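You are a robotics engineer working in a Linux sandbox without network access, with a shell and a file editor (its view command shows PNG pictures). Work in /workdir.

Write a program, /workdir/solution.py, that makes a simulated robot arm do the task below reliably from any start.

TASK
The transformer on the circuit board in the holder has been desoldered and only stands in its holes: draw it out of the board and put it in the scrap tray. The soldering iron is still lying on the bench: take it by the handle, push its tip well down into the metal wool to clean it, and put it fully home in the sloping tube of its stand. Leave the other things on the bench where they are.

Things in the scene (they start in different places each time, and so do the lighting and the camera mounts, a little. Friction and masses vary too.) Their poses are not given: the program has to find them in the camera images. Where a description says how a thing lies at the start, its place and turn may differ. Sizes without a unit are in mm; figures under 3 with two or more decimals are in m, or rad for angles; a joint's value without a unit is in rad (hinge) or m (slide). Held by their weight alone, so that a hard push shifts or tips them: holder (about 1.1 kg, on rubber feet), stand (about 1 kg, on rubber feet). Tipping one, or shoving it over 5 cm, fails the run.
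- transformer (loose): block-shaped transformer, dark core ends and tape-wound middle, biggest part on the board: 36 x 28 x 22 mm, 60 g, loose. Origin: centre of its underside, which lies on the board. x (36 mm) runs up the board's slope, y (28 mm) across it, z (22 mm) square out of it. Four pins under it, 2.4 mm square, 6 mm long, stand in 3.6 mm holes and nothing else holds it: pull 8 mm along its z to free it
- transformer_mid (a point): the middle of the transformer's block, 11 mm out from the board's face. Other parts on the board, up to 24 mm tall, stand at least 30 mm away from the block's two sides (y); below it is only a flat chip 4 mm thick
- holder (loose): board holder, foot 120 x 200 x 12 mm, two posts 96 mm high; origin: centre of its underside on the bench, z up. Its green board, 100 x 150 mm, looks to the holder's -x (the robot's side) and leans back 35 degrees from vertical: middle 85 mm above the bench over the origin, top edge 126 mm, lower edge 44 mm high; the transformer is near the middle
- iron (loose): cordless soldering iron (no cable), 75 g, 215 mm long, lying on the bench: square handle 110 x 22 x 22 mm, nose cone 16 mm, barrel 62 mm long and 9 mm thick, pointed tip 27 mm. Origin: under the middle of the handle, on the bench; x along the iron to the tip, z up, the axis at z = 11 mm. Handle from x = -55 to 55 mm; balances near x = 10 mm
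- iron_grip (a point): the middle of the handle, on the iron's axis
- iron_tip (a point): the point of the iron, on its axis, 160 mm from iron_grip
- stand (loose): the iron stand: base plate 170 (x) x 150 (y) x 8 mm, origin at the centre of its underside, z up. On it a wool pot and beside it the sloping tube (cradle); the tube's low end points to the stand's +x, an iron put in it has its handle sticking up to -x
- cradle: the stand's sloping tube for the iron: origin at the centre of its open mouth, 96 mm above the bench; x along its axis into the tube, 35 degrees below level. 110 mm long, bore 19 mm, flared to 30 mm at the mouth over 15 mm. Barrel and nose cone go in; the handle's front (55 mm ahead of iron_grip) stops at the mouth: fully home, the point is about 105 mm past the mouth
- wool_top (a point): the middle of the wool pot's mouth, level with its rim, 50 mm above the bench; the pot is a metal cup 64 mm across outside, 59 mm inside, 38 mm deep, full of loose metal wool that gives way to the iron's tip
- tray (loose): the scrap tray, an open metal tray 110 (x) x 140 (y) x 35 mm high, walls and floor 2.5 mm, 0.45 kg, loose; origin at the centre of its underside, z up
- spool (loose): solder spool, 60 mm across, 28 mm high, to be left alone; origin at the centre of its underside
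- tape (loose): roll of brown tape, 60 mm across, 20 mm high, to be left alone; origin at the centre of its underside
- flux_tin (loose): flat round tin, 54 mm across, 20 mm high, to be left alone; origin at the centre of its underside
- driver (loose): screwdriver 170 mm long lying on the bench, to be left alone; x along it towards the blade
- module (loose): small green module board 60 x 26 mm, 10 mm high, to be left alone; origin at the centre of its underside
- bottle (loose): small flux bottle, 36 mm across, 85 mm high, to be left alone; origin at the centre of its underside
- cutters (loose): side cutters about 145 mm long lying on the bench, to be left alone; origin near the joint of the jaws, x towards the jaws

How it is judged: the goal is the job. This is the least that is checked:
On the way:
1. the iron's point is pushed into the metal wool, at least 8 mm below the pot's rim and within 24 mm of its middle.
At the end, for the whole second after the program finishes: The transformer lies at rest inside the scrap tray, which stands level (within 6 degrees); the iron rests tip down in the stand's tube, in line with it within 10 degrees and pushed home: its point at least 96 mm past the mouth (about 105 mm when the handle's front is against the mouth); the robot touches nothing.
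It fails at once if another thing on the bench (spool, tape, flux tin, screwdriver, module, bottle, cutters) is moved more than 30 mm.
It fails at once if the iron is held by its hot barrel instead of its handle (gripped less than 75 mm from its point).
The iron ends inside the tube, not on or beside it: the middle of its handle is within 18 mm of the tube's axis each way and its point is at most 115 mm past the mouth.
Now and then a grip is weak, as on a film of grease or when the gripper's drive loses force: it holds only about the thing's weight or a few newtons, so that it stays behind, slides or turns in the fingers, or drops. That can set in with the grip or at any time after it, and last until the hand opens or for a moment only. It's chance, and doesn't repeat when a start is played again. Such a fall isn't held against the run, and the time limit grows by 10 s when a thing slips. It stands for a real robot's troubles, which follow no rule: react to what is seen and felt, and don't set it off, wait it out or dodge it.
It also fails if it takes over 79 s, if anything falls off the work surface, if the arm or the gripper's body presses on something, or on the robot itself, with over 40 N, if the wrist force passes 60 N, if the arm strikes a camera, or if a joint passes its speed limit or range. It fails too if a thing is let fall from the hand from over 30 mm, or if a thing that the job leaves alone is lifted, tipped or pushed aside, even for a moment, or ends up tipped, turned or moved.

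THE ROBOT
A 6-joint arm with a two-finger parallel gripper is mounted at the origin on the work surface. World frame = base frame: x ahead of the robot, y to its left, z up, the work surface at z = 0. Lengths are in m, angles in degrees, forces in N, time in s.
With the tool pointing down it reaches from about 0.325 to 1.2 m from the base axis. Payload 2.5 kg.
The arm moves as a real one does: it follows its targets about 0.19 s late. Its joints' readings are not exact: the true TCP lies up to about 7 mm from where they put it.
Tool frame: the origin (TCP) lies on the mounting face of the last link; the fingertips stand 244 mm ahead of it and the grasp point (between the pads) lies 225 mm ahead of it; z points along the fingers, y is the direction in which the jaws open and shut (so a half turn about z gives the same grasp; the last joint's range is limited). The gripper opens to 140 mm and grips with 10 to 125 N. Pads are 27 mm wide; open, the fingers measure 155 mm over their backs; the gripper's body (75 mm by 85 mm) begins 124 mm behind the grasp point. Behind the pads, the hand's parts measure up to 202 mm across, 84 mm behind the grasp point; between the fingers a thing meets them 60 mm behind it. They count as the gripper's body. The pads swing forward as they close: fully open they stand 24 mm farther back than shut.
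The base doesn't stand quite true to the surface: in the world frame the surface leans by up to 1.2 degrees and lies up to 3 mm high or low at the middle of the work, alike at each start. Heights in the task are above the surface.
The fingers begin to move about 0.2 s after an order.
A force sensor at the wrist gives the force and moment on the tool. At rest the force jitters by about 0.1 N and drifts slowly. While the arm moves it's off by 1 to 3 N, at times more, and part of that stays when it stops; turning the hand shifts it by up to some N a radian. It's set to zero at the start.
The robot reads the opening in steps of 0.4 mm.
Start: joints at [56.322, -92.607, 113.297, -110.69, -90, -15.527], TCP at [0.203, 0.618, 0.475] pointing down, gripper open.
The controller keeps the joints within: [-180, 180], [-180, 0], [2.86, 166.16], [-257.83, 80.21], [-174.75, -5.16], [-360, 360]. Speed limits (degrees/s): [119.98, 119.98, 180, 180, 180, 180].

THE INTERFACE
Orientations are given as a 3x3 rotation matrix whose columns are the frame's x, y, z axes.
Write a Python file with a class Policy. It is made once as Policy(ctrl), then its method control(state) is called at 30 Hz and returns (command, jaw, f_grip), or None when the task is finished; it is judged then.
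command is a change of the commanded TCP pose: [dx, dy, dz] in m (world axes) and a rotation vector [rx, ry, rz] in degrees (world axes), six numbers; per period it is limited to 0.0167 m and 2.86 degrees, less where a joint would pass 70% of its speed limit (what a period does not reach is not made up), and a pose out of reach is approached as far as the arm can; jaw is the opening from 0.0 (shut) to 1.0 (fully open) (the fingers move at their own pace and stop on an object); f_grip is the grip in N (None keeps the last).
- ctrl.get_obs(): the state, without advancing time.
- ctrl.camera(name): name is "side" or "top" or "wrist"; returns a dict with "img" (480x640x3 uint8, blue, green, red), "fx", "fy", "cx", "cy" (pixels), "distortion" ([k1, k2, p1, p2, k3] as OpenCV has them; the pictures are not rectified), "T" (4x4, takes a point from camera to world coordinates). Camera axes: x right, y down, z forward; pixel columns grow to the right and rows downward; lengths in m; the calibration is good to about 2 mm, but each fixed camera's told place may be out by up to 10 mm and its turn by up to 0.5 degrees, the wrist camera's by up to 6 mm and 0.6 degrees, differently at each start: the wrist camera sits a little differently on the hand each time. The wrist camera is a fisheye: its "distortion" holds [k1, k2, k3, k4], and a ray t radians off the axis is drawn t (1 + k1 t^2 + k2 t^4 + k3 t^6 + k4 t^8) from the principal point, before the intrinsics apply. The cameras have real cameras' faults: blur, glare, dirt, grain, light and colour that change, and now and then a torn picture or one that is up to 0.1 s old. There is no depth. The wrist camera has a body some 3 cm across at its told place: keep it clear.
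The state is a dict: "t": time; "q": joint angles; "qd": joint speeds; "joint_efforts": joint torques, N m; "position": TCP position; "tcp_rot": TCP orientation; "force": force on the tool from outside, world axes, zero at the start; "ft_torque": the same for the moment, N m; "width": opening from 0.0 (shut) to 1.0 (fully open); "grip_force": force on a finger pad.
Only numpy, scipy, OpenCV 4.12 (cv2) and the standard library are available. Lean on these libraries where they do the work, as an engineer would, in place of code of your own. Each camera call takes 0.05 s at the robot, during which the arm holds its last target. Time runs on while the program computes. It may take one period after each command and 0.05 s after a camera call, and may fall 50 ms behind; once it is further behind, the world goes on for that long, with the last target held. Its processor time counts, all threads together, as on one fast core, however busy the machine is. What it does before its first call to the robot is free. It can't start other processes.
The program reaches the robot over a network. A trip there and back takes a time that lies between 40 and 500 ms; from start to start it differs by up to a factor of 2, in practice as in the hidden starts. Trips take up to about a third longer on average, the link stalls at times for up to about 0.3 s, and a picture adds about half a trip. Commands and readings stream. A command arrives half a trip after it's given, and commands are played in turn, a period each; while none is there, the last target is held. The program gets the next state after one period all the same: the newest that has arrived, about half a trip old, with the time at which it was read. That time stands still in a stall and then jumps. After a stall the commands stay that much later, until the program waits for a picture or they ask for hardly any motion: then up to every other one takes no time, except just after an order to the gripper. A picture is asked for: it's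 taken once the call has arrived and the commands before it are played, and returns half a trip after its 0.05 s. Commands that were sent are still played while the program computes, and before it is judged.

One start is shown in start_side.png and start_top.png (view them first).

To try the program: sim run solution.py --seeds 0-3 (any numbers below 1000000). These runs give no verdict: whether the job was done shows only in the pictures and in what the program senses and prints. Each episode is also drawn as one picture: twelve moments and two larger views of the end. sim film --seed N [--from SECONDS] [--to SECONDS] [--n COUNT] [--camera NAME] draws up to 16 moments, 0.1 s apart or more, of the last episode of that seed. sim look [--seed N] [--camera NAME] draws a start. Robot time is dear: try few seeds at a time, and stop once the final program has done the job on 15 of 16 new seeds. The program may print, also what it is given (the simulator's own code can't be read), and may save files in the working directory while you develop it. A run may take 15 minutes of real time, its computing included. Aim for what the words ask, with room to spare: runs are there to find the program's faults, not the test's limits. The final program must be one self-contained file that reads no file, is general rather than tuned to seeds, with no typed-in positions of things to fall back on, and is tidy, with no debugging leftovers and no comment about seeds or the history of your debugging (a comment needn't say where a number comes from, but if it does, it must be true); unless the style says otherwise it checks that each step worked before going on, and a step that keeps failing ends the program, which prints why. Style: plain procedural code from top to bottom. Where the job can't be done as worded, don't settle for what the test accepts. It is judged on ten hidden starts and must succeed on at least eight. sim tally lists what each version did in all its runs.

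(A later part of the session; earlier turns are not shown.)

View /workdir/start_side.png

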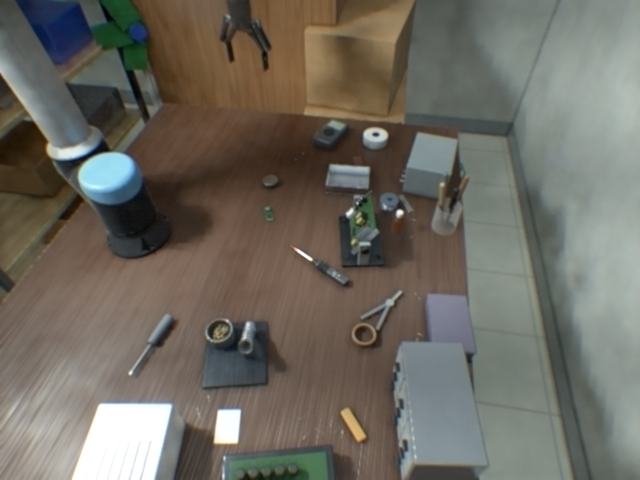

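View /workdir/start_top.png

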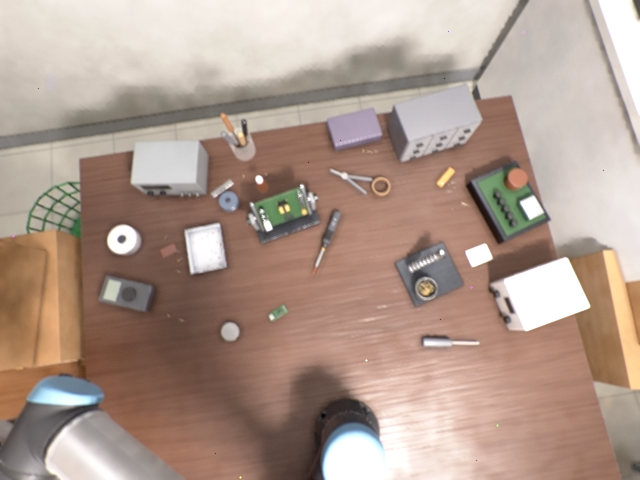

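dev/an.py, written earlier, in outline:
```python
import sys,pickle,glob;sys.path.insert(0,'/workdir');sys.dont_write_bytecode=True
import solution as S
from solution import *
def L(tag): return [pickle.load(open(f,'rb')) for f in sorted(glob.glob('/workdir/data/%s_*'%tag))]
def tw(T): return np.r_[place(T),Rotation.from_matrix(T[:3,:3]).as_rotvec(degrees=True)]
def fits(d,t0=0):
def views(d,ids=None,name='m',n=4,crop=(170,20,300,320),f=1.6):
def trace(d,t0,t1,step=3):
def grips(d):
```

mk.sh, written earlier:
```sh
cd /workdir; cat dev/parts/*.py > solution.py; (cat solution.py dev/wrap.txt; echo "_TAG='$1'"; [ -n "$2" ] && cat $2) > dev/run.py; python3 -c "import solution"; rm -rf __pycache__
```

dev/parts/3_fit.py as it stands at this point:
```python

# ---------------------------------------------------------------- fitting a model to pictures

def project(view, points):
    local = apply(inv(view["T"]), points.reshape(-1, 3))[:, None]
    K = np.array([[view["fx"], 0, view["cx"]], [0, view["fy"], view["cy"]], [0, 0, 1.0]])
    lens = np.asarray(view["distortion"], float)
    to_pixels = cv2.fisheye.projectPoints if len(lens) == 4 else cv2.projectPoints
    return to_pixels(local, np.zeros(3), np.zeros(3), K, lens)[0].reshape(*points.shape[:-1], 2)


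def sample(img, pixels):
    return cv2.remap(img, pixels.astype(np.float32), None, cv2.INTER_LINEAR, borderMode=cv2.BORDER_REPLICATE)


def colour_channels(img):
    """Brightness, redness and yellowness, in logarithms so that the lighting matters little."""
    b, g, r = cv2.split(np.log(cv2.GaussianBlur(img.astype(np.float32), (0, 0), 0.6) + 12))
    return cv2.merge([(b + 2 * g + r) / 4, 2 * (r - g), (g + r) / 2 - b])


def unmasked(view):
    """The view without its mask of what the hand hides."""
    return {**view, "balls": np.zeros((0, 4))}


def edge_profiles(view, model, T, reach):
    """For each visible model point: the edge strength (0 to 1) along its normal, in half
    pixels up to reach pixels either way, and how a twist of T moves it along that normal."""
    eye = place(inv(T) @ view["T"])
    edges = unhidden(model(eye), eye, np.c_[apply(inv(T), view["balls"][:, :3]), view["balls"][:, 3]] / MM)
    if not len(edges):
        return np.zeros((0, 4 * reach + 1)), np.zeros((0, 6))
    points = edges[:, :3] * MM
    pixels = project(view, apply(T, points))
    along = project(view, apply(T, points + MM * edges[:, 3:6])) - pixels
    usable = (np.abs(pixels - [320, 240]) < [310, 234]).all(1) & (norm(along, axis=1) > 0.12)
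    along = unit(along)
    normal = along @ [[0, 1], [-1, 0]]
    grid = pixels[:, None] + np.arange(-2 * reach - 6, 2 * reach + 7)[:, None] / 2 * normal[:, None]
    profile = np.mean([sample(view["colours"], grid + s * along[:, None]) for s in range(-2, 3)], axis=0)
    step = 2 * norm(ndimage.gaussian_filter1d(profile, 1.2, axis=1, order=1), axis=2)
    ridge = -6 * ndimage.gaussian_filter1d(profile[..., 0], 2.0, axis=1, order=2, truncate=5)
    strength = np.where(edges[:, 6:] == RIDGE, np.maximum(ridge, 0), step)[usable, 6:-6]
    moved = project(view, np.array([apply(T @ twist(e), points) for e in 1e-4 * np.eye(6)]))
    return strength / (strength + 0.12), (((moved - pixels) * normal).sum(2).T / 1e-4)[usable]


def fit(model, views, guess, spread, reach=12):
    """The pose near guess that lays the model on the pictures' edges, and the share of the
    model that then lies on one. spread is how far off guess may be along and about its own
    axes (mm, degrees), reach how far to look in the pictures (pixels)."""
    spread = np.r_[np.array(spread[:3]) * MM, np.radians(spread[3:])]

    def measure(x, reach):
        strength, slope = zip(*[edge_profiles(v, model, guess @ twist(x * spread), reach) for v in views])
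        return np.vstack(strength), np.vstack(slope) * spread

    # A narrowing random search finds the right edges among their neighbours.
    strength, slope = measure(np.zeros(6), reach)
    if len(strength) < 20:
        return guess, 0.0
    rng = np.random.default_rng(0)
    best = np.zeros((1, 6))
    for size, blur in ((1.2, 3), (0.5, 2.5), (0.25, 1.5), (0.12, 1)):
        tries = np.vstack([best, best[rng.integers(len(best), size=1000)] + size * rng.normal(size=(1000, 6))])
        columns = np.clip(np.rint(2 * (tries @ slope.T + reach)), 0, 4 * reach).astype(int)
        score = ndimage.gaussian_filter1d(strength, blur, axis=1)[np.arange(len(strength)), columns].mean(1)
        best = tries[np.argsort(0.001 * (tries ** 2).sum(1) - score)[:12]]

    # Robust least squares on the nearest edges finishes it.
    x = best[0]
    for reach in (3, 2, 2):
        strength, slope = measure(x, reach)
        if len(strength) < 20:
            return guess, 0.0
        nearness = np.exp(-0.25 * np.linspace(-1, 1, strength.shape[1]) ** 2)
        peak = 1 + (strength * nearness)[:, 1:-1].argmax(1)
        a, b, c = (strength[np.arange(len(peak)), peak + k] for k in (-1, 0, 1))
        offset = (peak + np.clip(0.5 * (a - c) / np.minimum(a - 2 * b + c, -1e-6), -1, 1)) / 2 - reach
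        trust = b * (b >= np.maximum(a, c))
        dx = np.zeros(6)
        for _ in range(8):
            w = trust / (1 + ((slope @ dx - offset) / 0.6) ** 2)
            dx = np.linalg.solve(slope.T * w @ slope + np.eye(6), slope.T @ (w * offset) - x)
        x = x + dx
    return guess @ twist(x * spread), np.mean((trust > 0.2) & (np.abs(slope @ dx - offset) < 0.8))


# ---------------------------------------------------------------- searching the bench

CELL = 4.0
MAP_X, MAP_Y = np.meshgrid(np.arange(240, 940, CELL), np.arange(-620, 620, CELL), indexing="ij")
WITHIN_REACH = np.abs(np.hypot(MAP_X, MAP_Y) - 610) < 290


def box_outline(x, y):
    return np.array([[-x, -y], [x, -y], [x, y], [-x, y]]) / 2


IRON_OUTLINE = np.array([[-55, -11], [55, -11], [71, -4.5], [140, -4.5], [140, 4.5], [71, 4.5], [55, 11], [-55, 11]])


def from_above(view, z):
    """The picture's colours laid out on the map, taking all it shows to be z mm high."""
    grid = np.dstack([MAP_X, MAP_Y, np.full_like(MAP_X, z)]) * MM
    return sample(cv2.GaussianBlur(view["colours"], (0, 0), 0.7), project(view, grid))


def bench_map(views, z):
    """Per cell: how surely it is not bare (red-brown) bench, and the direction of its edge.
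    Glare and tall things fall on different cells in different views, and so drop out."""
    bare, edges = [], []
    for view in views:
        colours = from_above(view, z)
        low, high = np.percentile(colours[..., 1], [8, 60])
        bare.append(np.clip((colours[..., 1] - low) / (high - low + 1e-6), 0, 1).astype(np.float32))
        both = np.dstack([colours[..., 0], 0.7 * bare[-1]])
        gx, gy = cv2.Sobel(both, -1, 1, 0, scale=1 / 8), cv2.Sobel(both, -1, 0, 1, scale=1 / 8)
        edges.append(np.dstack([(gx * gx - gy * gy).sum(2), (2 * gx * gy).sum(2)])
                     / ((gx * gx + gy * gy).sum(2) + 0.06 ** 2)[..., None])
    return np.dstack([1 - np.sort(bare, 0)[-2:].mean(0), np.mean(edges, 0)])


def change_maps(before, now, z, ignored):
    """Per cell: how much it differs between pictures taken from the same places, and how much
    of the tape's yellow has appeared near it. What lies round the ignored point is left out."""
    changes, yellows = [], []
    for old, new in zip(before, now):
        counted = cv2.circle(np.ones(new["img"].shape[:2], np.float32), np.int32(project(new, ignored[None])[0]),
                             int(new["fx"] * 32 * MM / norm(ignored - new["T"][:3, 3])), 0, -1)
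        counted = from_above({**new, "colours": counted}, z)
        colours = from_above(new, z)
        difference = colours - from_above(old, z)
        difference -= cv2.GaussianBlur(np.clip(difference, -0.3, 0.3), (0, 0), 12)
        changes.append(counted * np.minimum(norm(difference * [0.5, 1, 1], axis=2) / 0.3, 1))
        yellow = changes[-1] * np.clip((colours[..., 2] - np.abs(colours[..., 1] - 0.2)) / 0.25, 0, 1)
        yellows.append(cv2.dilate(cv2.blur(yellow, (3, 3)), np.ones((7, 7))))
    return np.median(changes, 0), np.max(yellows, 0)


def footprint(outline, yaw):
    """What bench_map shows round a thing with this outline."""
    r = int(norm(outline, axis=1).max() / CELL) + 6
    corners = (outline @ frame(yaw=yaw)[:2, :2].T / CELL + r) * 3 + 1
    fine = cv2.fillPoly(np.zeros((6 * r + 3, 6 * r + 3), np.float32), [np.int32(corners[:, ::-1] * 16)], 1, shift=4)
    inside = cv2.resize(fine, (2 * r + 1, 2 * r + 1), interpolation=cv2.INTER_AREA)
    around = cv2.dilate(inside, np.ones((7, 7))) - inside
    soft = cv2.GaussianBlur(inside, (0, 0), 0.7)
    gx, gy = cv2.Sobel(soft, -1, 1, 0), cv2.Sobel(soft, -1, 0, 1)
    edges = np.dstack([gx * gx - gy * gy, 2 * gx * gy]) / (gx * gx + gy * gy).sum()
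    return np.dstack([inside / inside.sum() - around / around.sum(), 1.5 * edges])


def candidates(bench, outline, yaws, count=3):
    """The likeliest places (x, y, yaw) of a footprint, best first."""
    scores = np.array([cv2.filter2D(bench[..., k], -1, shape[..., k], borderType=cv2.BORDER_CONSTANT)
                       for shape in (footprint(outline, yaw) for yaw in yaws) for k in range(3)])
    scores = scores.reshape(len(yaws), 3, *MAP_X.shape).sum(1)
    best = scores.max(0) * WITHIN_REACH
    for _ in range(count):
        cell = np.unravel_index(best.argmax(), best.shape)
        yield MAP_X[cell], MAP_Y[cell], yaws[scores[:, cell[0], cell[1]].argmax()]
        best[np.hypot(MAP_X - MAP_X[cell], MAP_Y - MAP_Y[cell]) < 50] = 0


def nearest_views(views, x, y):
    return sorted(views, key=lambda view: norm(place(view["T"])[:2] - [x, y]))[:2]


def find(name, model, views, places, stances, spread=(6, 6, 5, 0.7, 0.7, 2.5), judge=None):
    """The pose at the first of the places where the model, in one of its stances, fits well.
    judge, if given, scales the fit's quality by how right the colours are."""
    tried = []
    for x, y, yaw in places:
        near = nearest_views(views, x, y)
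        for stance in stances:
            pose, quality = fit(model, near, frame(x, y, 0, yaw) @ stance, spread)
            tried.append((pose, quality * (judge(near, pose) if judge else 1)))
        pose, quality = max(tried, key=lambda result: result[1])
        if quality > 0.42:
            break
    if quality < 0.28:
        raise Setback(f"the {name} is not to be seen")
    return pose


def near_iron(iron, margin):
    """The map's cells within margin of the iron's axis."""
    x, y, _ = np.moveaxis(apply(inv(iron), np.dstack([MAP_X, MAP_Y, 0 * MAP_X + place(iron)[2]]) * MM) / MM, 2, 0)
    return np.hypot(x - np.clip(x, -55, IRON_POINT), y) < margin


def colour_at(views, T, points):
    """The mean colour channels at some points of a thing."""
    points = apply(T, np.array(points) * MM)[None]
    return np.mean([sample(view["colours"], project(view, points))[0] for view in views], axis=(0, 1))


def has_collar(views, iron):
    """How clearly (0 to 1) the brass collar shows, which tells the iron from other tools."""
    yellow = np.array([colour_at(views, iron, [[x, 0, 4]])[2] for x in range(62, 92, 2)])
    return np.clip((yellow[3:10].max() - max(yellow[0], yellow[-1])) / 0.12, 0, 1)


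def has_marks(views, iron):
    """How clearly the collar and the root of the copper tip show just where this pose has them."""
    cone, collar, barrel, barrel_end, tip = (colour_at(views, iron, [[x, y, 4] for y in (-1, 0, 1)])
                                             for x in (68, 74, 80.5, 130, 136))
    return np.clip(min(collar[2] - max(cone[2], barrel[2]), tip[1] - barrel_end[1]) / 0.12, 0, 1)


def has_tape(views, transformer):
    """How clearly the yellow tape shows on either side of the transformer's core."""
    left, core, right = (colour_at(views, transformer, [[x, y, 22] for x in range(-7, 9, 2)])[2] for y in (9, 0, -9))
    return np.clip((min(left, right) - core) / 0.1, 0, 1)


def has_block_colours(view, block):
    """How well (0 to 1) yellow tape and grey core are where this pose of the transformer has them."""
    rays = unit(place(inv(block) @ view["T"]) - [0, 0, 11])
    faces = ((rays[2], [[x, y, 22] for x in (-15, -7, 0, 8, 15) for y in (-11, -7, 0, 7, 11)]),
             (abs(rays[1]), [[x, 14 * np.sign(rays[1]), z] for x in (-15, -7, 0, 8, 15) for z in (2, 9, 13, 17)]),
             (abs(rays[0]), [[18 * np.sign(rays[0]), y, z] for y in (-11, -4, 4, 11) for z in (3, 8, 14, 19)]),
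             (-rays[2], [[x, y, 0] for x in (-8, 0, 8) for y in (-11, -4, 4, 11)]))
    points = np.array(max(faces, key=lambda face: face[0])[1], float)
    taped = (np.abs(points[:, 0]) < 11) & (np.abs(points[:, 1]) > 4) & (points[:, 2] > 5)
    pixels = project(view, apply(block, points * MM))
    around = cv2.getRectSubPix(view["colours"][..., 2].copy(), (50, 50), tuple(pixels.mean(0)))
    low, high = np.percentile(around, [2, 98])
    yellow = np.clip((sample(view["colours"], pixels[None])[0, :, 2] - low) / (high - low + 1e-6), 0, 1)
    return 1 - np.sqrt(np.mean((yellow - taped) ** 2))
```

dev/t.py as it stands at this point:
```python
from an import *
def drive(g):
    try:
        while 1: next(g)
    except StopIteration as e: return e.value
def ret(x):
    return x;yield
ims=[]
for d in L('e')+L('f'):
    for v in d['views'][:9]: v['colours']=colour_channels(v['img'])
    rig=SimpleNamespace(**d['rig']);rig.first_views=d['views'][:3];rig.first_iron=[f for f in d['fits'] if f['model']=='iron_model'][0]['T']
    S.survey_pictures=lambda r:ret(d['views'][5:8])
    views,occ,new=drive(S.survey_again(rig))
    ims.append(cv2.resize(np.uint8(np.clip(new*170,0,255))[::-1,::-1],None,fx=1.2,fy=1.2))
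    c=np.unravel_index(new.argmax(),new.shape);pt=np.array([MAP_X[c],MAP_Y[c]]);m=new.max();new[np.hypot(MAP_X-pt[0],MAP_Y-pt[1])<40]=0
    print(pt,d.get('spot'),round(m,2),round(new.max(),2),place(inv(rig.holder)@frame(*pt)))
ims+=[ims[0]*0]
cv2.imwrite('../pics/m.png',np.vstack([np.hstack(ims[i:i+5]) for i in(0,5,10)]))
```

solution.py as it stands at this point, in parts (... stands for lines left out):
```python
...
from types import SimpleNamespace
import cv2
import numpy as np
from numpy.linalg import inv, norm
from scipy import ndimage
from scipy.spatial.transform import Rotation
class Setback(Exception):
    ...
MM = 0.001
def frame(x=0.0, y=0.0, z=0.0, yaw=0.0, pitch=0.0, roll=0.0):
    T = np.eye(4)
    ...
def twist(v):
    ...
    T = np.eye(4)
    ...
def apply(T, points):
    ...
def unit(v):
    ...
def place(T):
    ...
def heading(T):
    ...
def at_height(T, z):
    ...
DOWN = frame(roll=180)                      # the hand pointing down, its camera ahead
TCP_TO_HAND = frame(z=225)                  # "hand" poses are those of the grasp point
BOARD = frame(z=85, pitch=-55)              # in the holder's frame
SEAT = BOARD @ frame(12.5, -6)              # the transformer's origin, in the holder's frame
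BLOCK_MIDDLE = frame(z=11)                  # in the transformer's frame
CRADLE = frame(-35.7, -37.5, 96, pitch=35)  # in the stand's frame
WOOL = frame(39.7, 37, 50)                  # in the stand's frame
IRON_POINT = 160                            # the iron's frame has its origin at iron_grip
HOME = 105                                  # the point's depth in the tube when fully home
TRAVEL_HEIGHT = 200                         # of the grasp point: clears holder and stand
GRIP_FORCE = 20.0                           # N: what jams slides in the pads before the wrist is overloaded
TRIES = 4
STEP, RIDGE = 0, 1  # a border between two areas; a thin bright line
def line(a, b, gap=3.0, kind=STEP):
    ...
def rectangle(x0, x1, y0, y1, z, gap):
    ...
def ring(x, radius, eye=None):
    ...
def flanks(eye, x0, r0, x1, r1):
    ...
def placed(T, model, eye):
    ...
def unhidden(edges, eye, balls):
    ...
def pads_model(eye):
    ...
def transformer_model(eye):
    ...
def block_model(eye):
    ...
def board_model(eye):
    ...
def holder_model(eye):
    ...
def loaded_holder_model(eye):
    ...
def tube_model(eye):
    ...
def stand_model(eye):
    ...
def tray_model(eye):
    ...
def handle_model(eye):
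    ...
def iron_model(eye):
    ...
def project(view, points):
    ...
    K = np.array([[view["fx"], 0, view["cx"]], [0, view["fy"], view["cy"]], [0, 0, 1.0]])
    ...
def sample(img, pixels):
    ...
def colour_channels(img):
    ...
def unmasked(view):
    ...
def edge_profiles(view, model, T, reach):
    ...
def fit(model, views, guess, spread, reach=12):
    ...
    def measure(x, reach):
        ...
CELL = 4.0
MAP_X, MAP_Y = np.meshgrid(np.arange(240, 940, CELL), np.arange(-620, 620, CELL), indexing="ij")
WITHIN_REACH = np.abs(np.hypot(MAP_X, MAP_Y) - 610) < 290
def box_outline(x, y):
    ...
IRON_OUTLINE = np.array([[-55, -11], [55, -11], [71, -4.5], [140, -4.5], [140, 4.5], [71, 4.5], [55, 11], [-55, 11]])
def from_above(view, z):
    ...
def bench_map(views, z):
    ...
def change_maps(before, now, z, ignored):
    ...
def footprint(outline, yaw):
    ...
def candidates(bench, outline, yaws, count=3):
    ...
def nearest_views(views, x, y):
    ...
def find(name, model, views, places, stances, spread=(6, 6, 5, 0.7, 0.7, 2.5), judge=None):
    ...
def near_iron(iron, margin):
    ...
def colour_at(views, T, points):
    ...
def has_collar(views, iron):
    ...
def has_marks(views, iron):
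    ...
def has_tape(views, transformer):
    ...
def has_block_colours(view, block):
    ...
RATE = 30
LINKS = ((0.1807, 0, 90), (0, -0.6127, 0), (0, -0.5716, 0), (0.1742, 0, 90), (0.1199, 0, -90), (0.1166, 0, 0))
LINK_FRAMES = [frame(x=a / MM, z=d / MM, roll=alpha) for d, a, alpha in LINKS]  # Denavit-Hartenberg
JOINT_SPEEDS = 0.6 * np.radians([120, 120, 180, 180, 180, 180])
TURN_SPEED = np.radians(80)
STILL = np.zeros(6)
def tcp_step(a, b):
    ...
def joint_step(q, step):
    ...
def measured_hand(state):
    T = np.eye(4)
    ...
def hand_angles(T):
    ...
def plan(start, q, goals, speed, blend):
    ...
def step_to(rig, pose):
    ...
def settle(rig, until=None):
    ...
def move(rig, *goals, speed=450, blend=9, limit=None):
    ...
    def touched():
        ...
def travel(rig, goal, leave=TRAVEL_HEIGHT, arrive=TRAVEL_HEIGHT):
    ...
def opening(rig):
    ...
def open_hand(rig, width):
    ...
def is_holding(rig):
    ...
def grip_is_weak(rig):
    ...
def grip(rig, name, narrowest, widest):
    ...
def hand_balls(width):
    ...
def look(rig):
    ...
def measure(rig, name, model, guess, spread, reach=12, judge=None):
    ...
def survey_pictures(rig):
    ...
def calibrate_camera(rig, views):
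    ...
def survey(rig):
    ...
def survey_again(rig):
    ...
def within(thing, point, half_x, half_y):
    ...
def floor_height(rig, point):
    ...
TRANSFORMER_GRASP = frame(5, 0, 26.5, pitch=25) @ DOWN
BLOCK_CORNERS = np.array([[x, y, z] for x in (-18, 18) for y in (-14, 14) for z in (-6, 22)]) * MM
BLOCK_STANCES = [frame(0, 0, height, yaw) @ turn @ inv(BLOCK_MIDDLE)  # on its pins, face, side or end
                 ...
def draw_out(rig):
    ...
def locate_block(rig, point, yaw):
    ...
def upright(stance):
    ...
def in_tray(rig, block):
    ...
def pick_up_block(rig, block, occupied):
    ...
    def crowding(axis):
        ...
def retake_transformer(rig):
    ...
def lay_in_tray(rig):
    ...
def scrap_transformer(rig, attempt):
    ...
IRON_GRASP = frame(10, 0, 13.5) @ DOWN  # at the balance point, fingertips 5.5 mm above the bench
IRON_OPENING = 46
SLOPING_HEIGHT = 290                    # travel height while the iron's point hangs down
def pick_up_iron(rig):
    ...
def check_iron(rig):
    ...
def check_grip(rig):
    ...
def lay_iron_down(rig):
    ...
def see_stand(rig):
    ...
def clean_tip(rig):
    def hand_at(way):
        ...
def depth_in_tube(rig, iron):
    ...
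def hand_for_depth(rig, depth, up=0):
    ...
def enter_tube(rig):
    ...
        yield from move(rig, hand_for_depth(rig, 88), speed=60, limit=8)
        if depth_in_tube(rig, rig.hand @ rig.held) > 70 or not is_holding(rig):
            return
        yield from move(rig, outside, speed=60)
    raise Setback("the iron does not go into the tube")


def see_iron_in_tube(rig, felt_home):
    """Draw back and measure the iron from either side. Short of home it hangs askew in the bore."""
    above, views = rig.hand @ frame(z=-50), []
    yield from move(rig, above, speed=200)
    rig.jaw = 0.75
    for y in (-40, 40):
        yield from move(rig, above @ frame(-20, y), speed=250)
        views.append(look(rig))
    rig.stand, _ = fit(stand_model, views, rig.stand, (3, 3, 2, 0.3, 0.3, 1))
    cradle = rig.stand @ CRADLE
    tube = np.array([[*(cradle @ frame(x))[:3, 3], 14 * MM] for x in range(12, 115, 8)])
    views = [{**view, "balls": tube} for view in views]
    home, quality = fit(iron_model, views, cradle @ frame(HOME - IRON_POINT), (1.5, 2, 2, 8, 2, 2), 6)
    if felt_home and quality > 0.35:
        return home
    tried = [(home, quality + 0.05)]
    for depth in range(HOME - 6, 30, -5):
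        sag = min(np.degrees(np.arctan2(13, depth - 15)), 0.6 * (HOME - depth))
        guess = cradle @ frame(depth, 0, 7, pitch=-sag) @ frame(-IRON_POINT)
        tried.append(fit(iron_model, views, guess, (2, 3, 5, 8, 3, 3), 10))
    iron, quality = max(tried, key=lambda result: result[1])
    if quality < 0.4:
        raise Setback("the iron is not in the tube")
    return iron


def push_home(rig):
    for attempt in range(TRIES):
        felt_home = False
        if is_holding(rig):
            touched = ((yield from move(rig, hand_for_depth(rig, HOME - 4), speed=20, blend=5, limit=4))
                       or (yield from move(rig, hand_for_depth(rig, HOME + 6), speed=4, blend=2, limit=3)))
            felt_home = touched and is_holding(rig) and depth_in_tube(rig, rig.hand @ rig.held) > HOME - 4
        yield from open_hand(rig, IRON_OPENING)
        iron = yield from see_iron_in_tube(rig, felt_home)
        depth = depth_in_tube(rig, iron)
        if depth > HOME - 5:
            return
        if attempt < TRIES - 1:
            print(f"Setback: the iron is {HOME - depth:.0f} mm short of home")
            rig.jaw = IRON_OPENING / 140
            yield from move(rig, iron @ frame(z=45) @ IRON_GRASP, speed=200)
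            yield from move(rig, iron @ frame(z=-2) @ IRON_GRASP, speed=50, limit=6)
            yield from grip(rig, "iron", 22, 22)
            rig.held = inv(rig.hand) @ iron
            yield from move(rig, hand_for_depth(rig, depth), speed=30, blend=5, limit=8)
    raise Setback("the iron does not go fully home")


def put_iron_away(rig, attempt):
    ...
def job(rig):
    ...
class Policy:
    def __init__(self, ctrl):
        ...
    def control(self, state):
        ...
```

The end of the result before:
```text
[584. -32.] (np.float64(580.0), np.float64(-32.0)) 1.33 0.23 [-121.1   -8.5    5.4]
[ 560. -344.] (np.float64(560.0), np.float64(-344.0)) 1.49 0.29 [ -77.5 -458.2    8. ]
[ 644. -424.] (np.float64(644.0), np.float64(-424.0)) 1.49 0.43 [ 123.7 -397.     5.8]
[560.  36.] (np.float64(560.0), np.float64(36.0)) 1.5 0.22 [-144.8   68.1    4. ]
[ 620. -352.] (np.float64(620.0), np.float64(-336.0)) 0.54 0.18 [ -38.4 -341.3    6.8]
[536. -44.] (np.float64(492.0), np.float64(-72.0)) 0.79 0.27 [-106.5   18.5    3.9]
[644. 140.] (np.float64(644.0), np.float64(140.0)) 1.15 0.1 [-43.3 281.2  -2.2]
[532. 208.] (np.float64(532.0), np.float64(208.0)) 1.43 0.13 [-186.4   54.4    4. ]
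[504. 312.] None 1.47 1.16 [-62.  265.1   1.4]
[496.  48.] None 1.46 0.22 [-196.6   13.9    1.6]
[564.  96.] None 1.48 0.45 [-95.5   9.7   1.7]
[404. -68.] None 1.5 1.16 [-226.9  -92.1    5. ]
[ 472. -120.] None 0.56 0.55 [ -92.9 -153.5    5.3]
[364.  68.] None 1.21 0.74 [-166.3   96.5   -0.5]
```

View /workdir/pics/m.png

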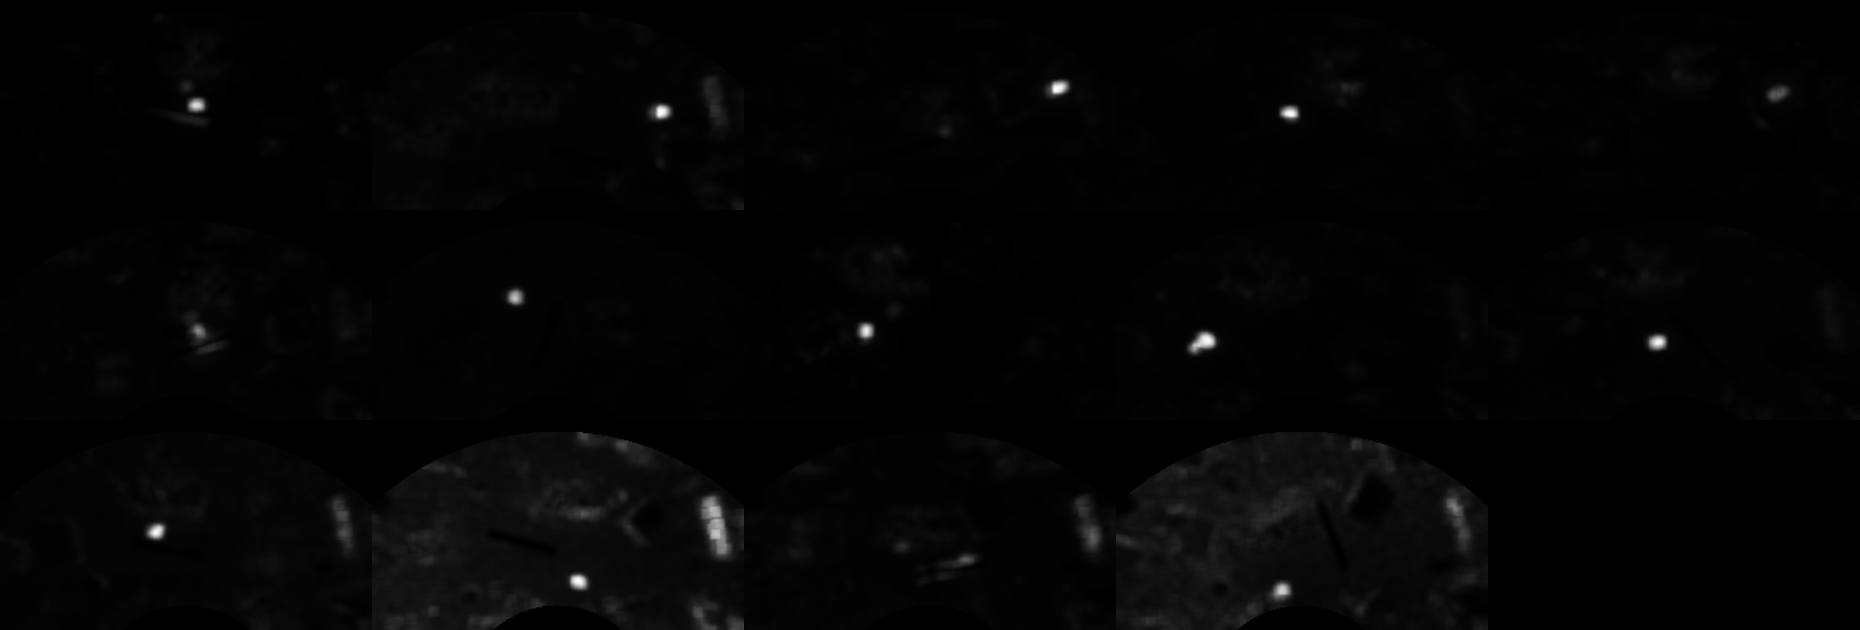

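```bash
cd /workdir/dev; python3 - <<'E'
p='parts/3_fit.py';s=open(p).read()
s=s.replace("difference = colours - from_above(old, z)","difference = cv2.GaussianBlur(colours - from_above(old, z), (0, 0), 1.2)");open(p,'w').write(s)
E
sh mk.sh h; python3 t.py; (cat inj1.txt; echo "_hook(*_rnd.choice([('lay_in_tray',0,.5),('draw_out',4.0,5.2)]))") > /tmp/i.txt; sh mk.sh h /tmp/i.txt; cd ..; sim run dev/run.py --seeds 32-35 | grep -v drawn
cd dev;  (cat inj1.txt; echo "_hook(*_rnd.choice([('enter_tube',1.5,3.6)]))") > /tmp/i.txt; sh mk.sh i /tmp/i.txt; cd ..; sim run dev/run.py --seeds 39-42 | grep -v drawn
cd dev; python3 -c "
from an import *
ims=[]
for d in L('h')+L('i'):
  for i in sorted({tuple(f['ids']) for f in d['fits'] if f['by']=='see_iron_in_tube'}):
    F=[f for f in d['fits'] if tuple(f['ids'])==i and f['model']=='iron_model']
    print(i,[(round(float(f['q']),2),round(place(inv(d['rig']['stand']@CRADLE)@f['T']@frame(160))[0])) for f in F])
    views(dict(d,fits=[max(F,key=lambda f:f['q'])]),[i[-1]],'_',1,(230,50,200,280),1.9);ims.append(cv2.imread('../pics/_.png'))
ims+=[ims[0]*0]*(-len(ims)%5)
cv2.imwrite('../pics/m.png',np.vstack([np.hstack(ims[i:i+5]) for i in range(0,len(ims),5)]))"
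```

View /workdir/pics/m.png

```text
[588. -36.] (np.float64(580.0), np.float64(-32.0)) 1.21 0.16 [-117.   -12.3    5.4]
[ 564. -340.] (np.float64(560.0), np.float64(-344.0)) 1.48 0.24 [ -73.  -454.6    8. ]
[ 644. -424.] (np.float64(644.0), np.float64(-424.0)) 1.49 0.33 [ 123.7 -397.     5.8]
[560.  36.] (np.float64(560.0), np.float64(36.0)) 1.46 0.15 [-144.8   68.1    4. ]
[ 620. -332.] (np.float64(620.0), np.float64(-336.0)) 0.51 0.31 [ -39.1 -321.3    6.6]
[536. -40.] (np.float64(492.0), np.float64(-72.0)) 0.67 0.29 [-106.6   22.5    3.9]
[644. 144.] (np.float64(644.0), np.float64(140.0)) 0.8 0.1 [-45.1 284.8  -2.3]
[532. 212.] (np.float64(532.0), np.float64(208.0)) 1.28 0.12 [-187.5   58.2    4. ]
[500. 308.] None 1.45 1.13 [-67.3 263.2   1.3]
[496.  48.] None 1.31 0.16 [-196.6   13.9    1.6]
[560. 100.] None 1.41 0.29 [-100.5   12.3    1.6]
[404. -68.] None 1.49 0.85 [-226.9  -92.1    5. ]
[ 472. -116.] None 0.51 0.34 [ -93.2 -149.5    5.3]
[368.  68.] None 1.14 0.48 [-162.6   94.8   -0.4]
seed 32: ran (64.84 s, 2.51 s of it while the program computed)
  peaks (forces smoothed over 0.04 s; joint_speed as a share of its limit): {'wrist_N': 6.22, 'joint_speed': 0.5}
  printed:
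    inject draw_out 5.0 0.3 14
    Setback: the transformer fell on the way to the tray
    Done: the transformer is in the tray and the cleaned iron is home in its stand
    survey@0.2 draw_out@5.6 lay_in_tray@13.5 lay_in_tray@31.2 pick_up_iron@37.1 clean_tip@45.4 end@63.1
seed 33: ran (61.47 s, 3.79 s of it while the program computed)
  peaks (forces smoothed over 0.04 s; joint_speed as a share of its limit): {'wrist_N': 4.87, 'joint_speed': 0.6}
  printed:
    inject draw_out 5.2 0.3 14
    Setback: the transformer fell on the way to the tray
    Done: the transformer is in the tray and the cleaned iron is home in its stand
    survey@0.1 draw_out@5.1 lay_in_tray@12.6 lay_in_tray@28.4 pick_up_iron@34.2 clean_tip@43.2 end@59.5
seed 34: ran (57.65 s, 7.1 s of it while the program computed)
  peaks (forces smoothed over 0.04 s; joint_speed as a share of its limit): {'wrist_N': 5.69, 'joint_speed': 0.52}
  printed:
    inject lay_in_tray 0.4 0.3 14
    Setback: the transformer fell on the way to the tray
    Setback: the transformer is not where it should be
    Setback: the transformer is not where it should be
    Setback: the transformer is not where it should be
    Giving up after 4 tries: the transformer is not where it should be
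    survey@0.1 draw_out@5.3 lay_in_tray@12.7 lay_in_tray@29.2 end@55.0
seed 35: ran (67.38 s, 3.57 s of it while the program computed)
  peaks (forces smoothed over 0.04 s; joint_speed as a share of its limit): {'wrist_N': 7.93, 'joint_speed': 0.6}
  printed:
    inject lay_in_tray 0.5 0.3 14
    Setback: the transformer fell on the way to the tray
    Done: the transformer is in the tray and the cleaned iron is home in its stand
    survey@0.2 draw_out@5.6 lay_in_tray@13.3 lay_in_tray@31.2 pick_up_iron@36.8 clean_tip@46.8 end@65.6
4 run
seed 39: ran (54.6 s, 2.65 s of it while the program computed)
  peaks (forces smoothed over 0.04 s; joint_speed as a share of its limit): {'wrist_N': 6.19, 'joint_speed': 0.5}
  printed:
    inject enter_tube 2.5 0.3 14
    Setback: the iron is 47 mm short of home
    Done: the transformer is in the tray and the cleaned iron is home in its stand
    survey@0.2 draw_out@5.2 lay_in_tray@12.6 pick_up_iron@18.2 clean_tip@24.2 end@53.0
seed 40: ran (68.42 s, 5.19 s of it while the program computed)
  peaks (forces smoothed over 0.04 s; joint_speed as a share of its limit): {'wrist_N': 16.64, 'joint_speed': 0.59}
  printed:
    inject enter_tube 3.4 0.3 14
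    Setback: the iron is 15 mm short of home
    Setback: the fingers have no good grip on the iron
    Setback: the iron is not to be seen
    Setback: the iron is not to be seen
    Setback: the iron is not to be seen
    Giving up after 4 tries: the iron is not to be seen
    survey@0.2 draw_out@5.6 lay_in_tray@13.6 pick_up_iron@19.1 clean_tip@25.1 end@65.7
seed 41: ran (57.97 s, 2.05 s of it while the program computed)
  peaks (forces smoothed over 0.04 s; joint_speed as a share of its limit): {'wrist_N': 6.1, 'joint_speed': 0.6}
  printed:
    inject enter_tube 2.6 0.3 14
    Setback: the iron is 44 mm short of home
    Done: the transformer is in the tray and the cleaned iron is home in its stand
    survey@0.2 draw_out@5.6 lay_in_tray@13.3 pick_up_iron@18.9 clean_tip@25.4 end@56.3
seed 42: ran (65.17 s, 2.88 s of it while the program computed)
  peaks (forces smoothed over 0.04 s; joint_speed as a share of its limit): {'wrist_N': 4.99, 'joint_speed': 0.58}
  printed:
    inject enter_tube 1.7 0.3 14
    Setback: the iron is not in the tube
    Done: the transformer is in the tray and the cleaned iron is home in its stand
    survey@0.1 draw_out@5.0 lay_in_tray@12.3 pick_up_iron@17.6 clean_tip@23.6 pick_up_iron@43.9 end@63.5
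4 run
(19, 20) [(0.32, 107), (0.65, 102), (0.63, 102), (0.34, 93), (0.39, 83), (0.44, 83), (0.41, 82), (0.38, 68), (0.39, 68), (0.37, 58), (0.32, 57), (0.31, 55), (0.28, 50), (0.25, 20), (0.35, 48)]
(19, 20) [(0.38, 106)]
(19, 20) [(0.38, 104)]
(14, 15) [(0.34, 108), (0.5, 106), (0.36, 89), (0.25, 86), (0.39, 85), (0.37, 85), (0.53, 58), (0.57, 57), (0.61, 57), (0.59, 57), (0.62, 57), (0.65, 57), (0.48, 56), (0.42, 31), (0.27, 48)]
(16, 17) [(0.58, 105)]
(14, 15) [(0.24, 104), (0.3, 93), (0.31, 91), (0.32, 91), (0.4, 90), (0.23, 81), (0.31, 68), (0.33, 69), (0.22, 62), (0.22, 60), (0.24, 54), (0.3, 45), (0.29, 42), (0.34, 50), (0.35, 46)]
(14, 15) [(0.35, 108), (0.25, 105), (0.25, 88), (0.34, 88), (0.41, 90), (0.43, 84), (0.52, 61), (0.62, 61), (0.66, 61), (0.65, 61), (0.62, 61), (0.57, 60), (0.36, 58), (0.35, 29), (0.31, 30)]
(16, 17) [(0.53, 103)]
(14, 15) [(0.24, 107), (0.29, 103), (0.28, 90), (0.23, 94), (0.19, 88), (0.33, 82), (0.23, 81), (0.21, 71), (0.28, 57), (0.26, 57), (0.21, 45), (0.29, 46), (0.23, 46), (0.2, 43), (0.21, 32)]
(24, 25) [(0.38, 105)]
```

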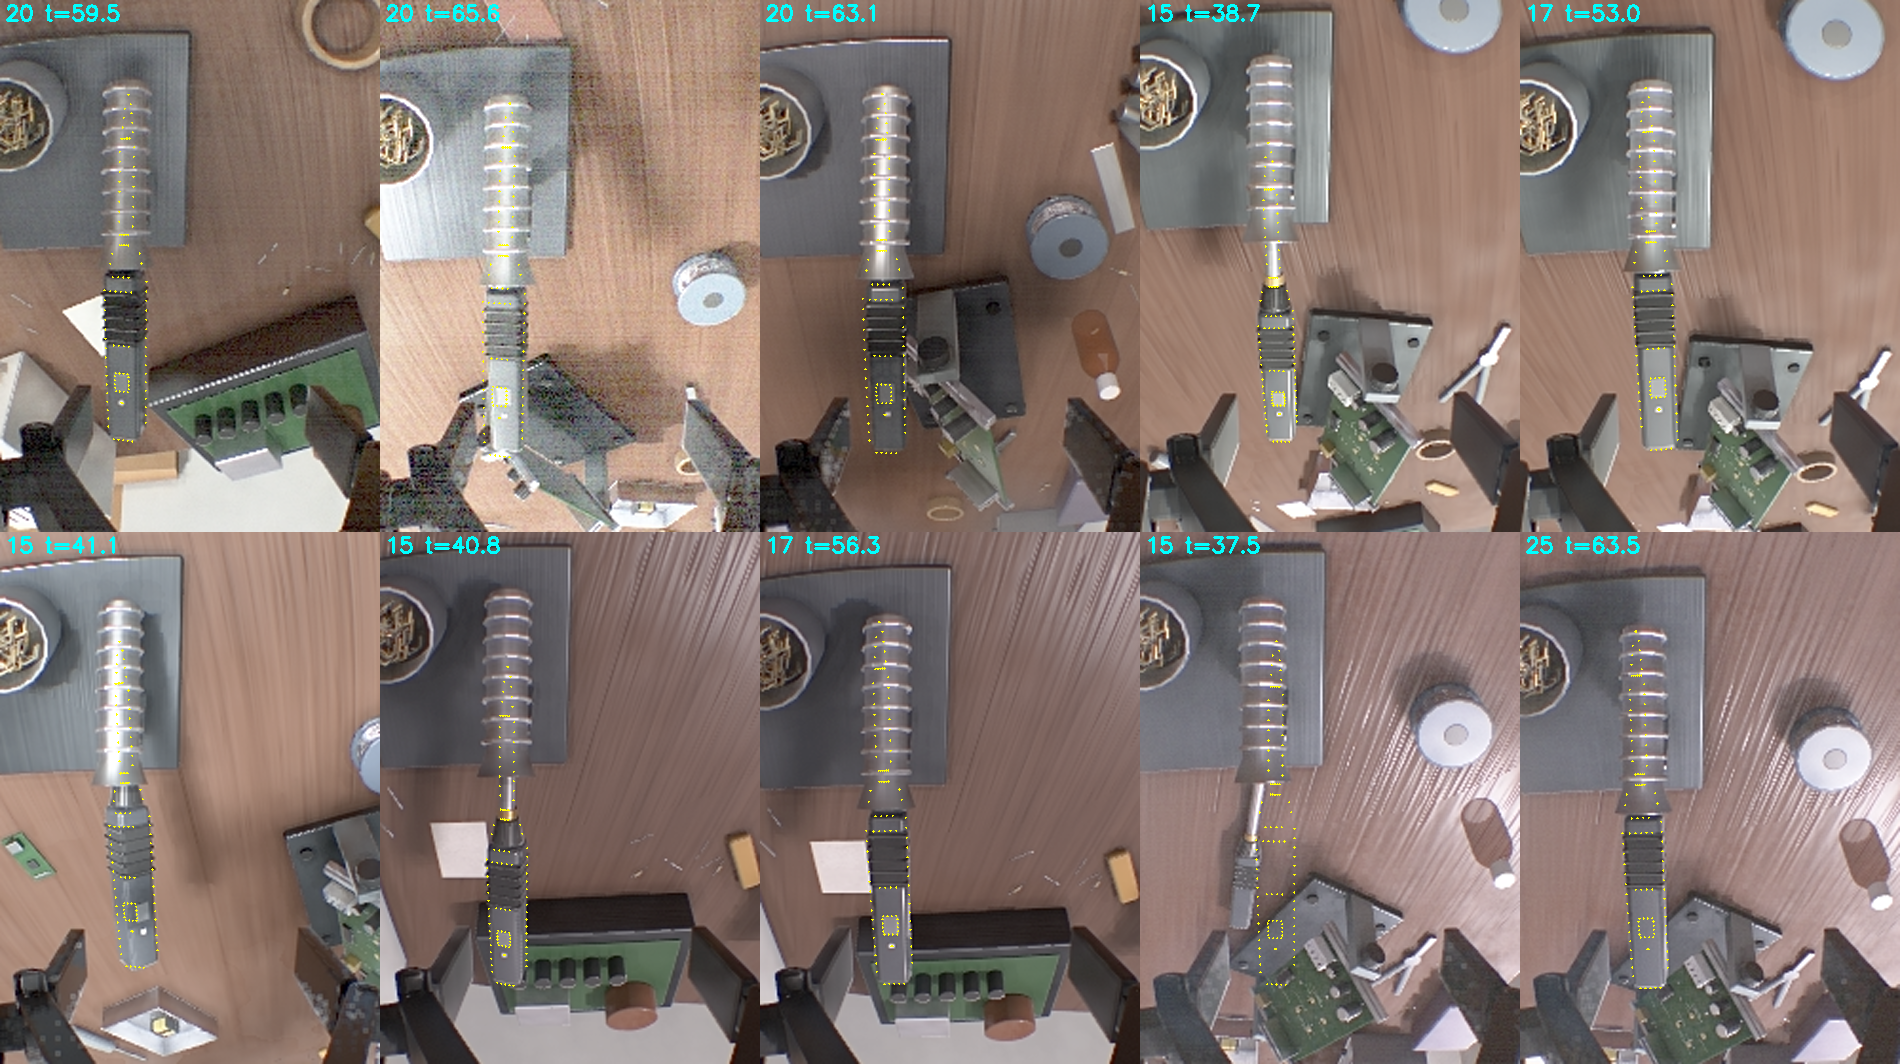

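```bash
cd /workdir/dev; python3 -c "
from an import *
d=[d for d in L('h') if not any(e[1]=='pick_up_iron' for e in d['ev'])][0]
print(d['ev']);grips(d)
ids=sorted({f['ids'][0] for f in d['fits'] if f['by']=='locate_block'});keep=[f for f in d['fits'] if f['by']=='lay_in_tray']
for i in ids:
  v=d['views'][i];v['colours']=colour_channels(v['img']);F=[f for f in d['fits'] if f['ids']==[i]];sc=[(f['q']*has_block_colours(v,f['T']),f['q']) for f in F];k=int(np.argmax([s[0] for s in sc]));print(i,np.round(np.array(sorted(sc)[::-1][:3])*100));keep.append(F[k])
views(dict(d,fits=keep),[8,9]+ids[1:],'m',4,(260,160,140,150),3)
for d in L('h')+L('i'):
  for i in sorted({tuple(f['ids']) for f in d['fits'] if f['by']=='see_iron_in_tube'})[-1:]:
    vs=[d['views'][k] for k in i];cr=d['rig']['stand']@CRADLE
    for v in vs: v['colours']=colour_channels(v['img']);v['balls']=np.array([[*(cr@frame(x))[:3,3],14*MM] for x in range(12,115,8)])
    for sag in(0,3,6):
      T,q=fit(iron_model,vs,cr@frame(104,0,sag,pitch=-sag)@frame(-160),(2,3,5,8,3,3),10);print(sag,round(q,2),tw(inv(cr)@T@frame(55)),end=' | ')
    print()
"
```

View /workdir/pics/m.png

```text
[(0.1333, 'survey', 0), (5.3, 'draw_out', 138), (10.35, 'grip', 224), (12.65, 'lay_in_tray', 293), (28.7083, 'grip', 721), (29.2083, 'lay_in_tray', 736), (33.6667, 'open_hand', 864)]
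10.3:w50 g0 10.7:w46 g0 10.7:w38 g0 10.8:w28 g3 10.8:w27 g23 13.3:w33 g0 13.3:w40 g0 13.8:w36 g0 13.8:w28 g0 13.8:w20 g0 13.9:w12 g0 13.9:w3 g0 14.0:w0 g0 28.7:w44 g0 29.0:w38 g0 29.1:w30 g0 29.1:w27 g20
8 [[73. 79.]
 [53. 57.]
 [49. 53.]]
10 [[22. 52.]
 [22. 50.]
 [22. 57.]]
11 [[23. 55.]
 [23. 47.]
 [23. 53.]]
15 [[26. 53.]
 [18. 51.]
 [17. 34.]]
16 [[22. 49.]
 [21. 41.]
 [18. 36.]]
20 [[24. 54.]
 [23. 53.]
 [22. 45.]]
21 [[23. 53.]
 [23. 44.]
 [23. 45.]]
0 0.58 [ -2.4   0.7  -5.7 -11.   -6.4  -1.5] | 3 0.55 [ -2.4   0.7  -6.  -10.8  -6.4  -1.4] | 6 0.52 [ -1.    2.6   2.   -9.3 -10.   -0.5] | 
0 0.62 [ -0.9   2.1   0.8 -13.1  -8.6  -0.9] | 3 0.58 [-1.7  1.6 -3.4 -7.1 -7.1 -1.3] | 6 0.58 [-1.3  2.3 -0.9 -6.7 -8.3 -0.9] | 
0 0.53 [-1.7  0.7 -1.3  5.4 -8.4  0.7] | 3 0.61 [-2.2 -0.1 -4.4  3.7 -7.1  0.1] | 6 0.47 [ -0.1  -1.9   7.2   1.8 -11.1  -0.7] | 
0 0.55 [ 0.5  0.4  2.7  8.9 -4.7  1.3] | 3 0.53 [ 0.6  0.2  2.7  1.4 -4.5  1.7] | 6 0.57 [ 0.3  0.7  2.7  8.9 -5.   1.7] | 
0 0.28 [-2.3 -4.7 -6.1  4.3 -0.7 -0.6] | 3 0.43 [-1.9 -0.7 -7.6  4.3 -4.7  2.9] | 6 0.34 [ 2.7 -1.5 -0.3 -8.2 -9.6  3. ] | 
0 0.54 [-0.6  0.8  0.4 -0.2 -9.   1.7] | 3 0.56 [-0.7  0.6  0.4 -0.1 -9.3  1.5] | 6 0.54 [-0.7 -0.5  0.4  1.8 -9.1  0.4] | 
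0 0.42 [ 0.3  0.9  3.1  1.3 -5.   1.4] | 3 0.42 [ 0.3  0.8  3.1  1.4 -5.2  1.4] | 6 0.42 [ 0.1  0.9  3.   0.8 -5.7  1.4] |
```

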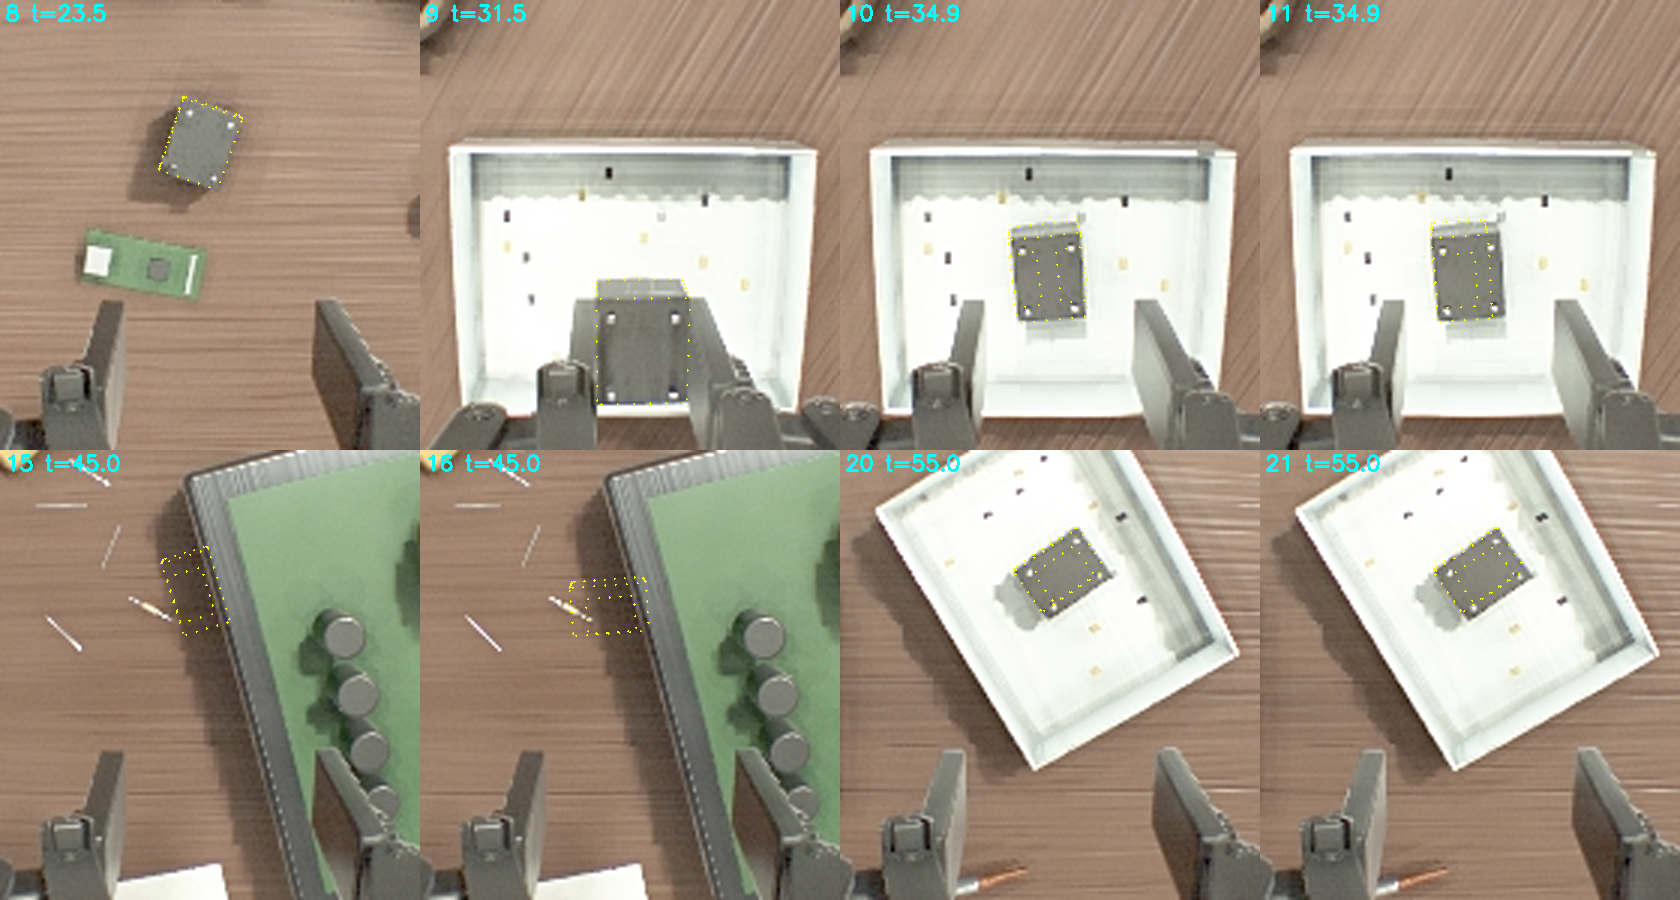

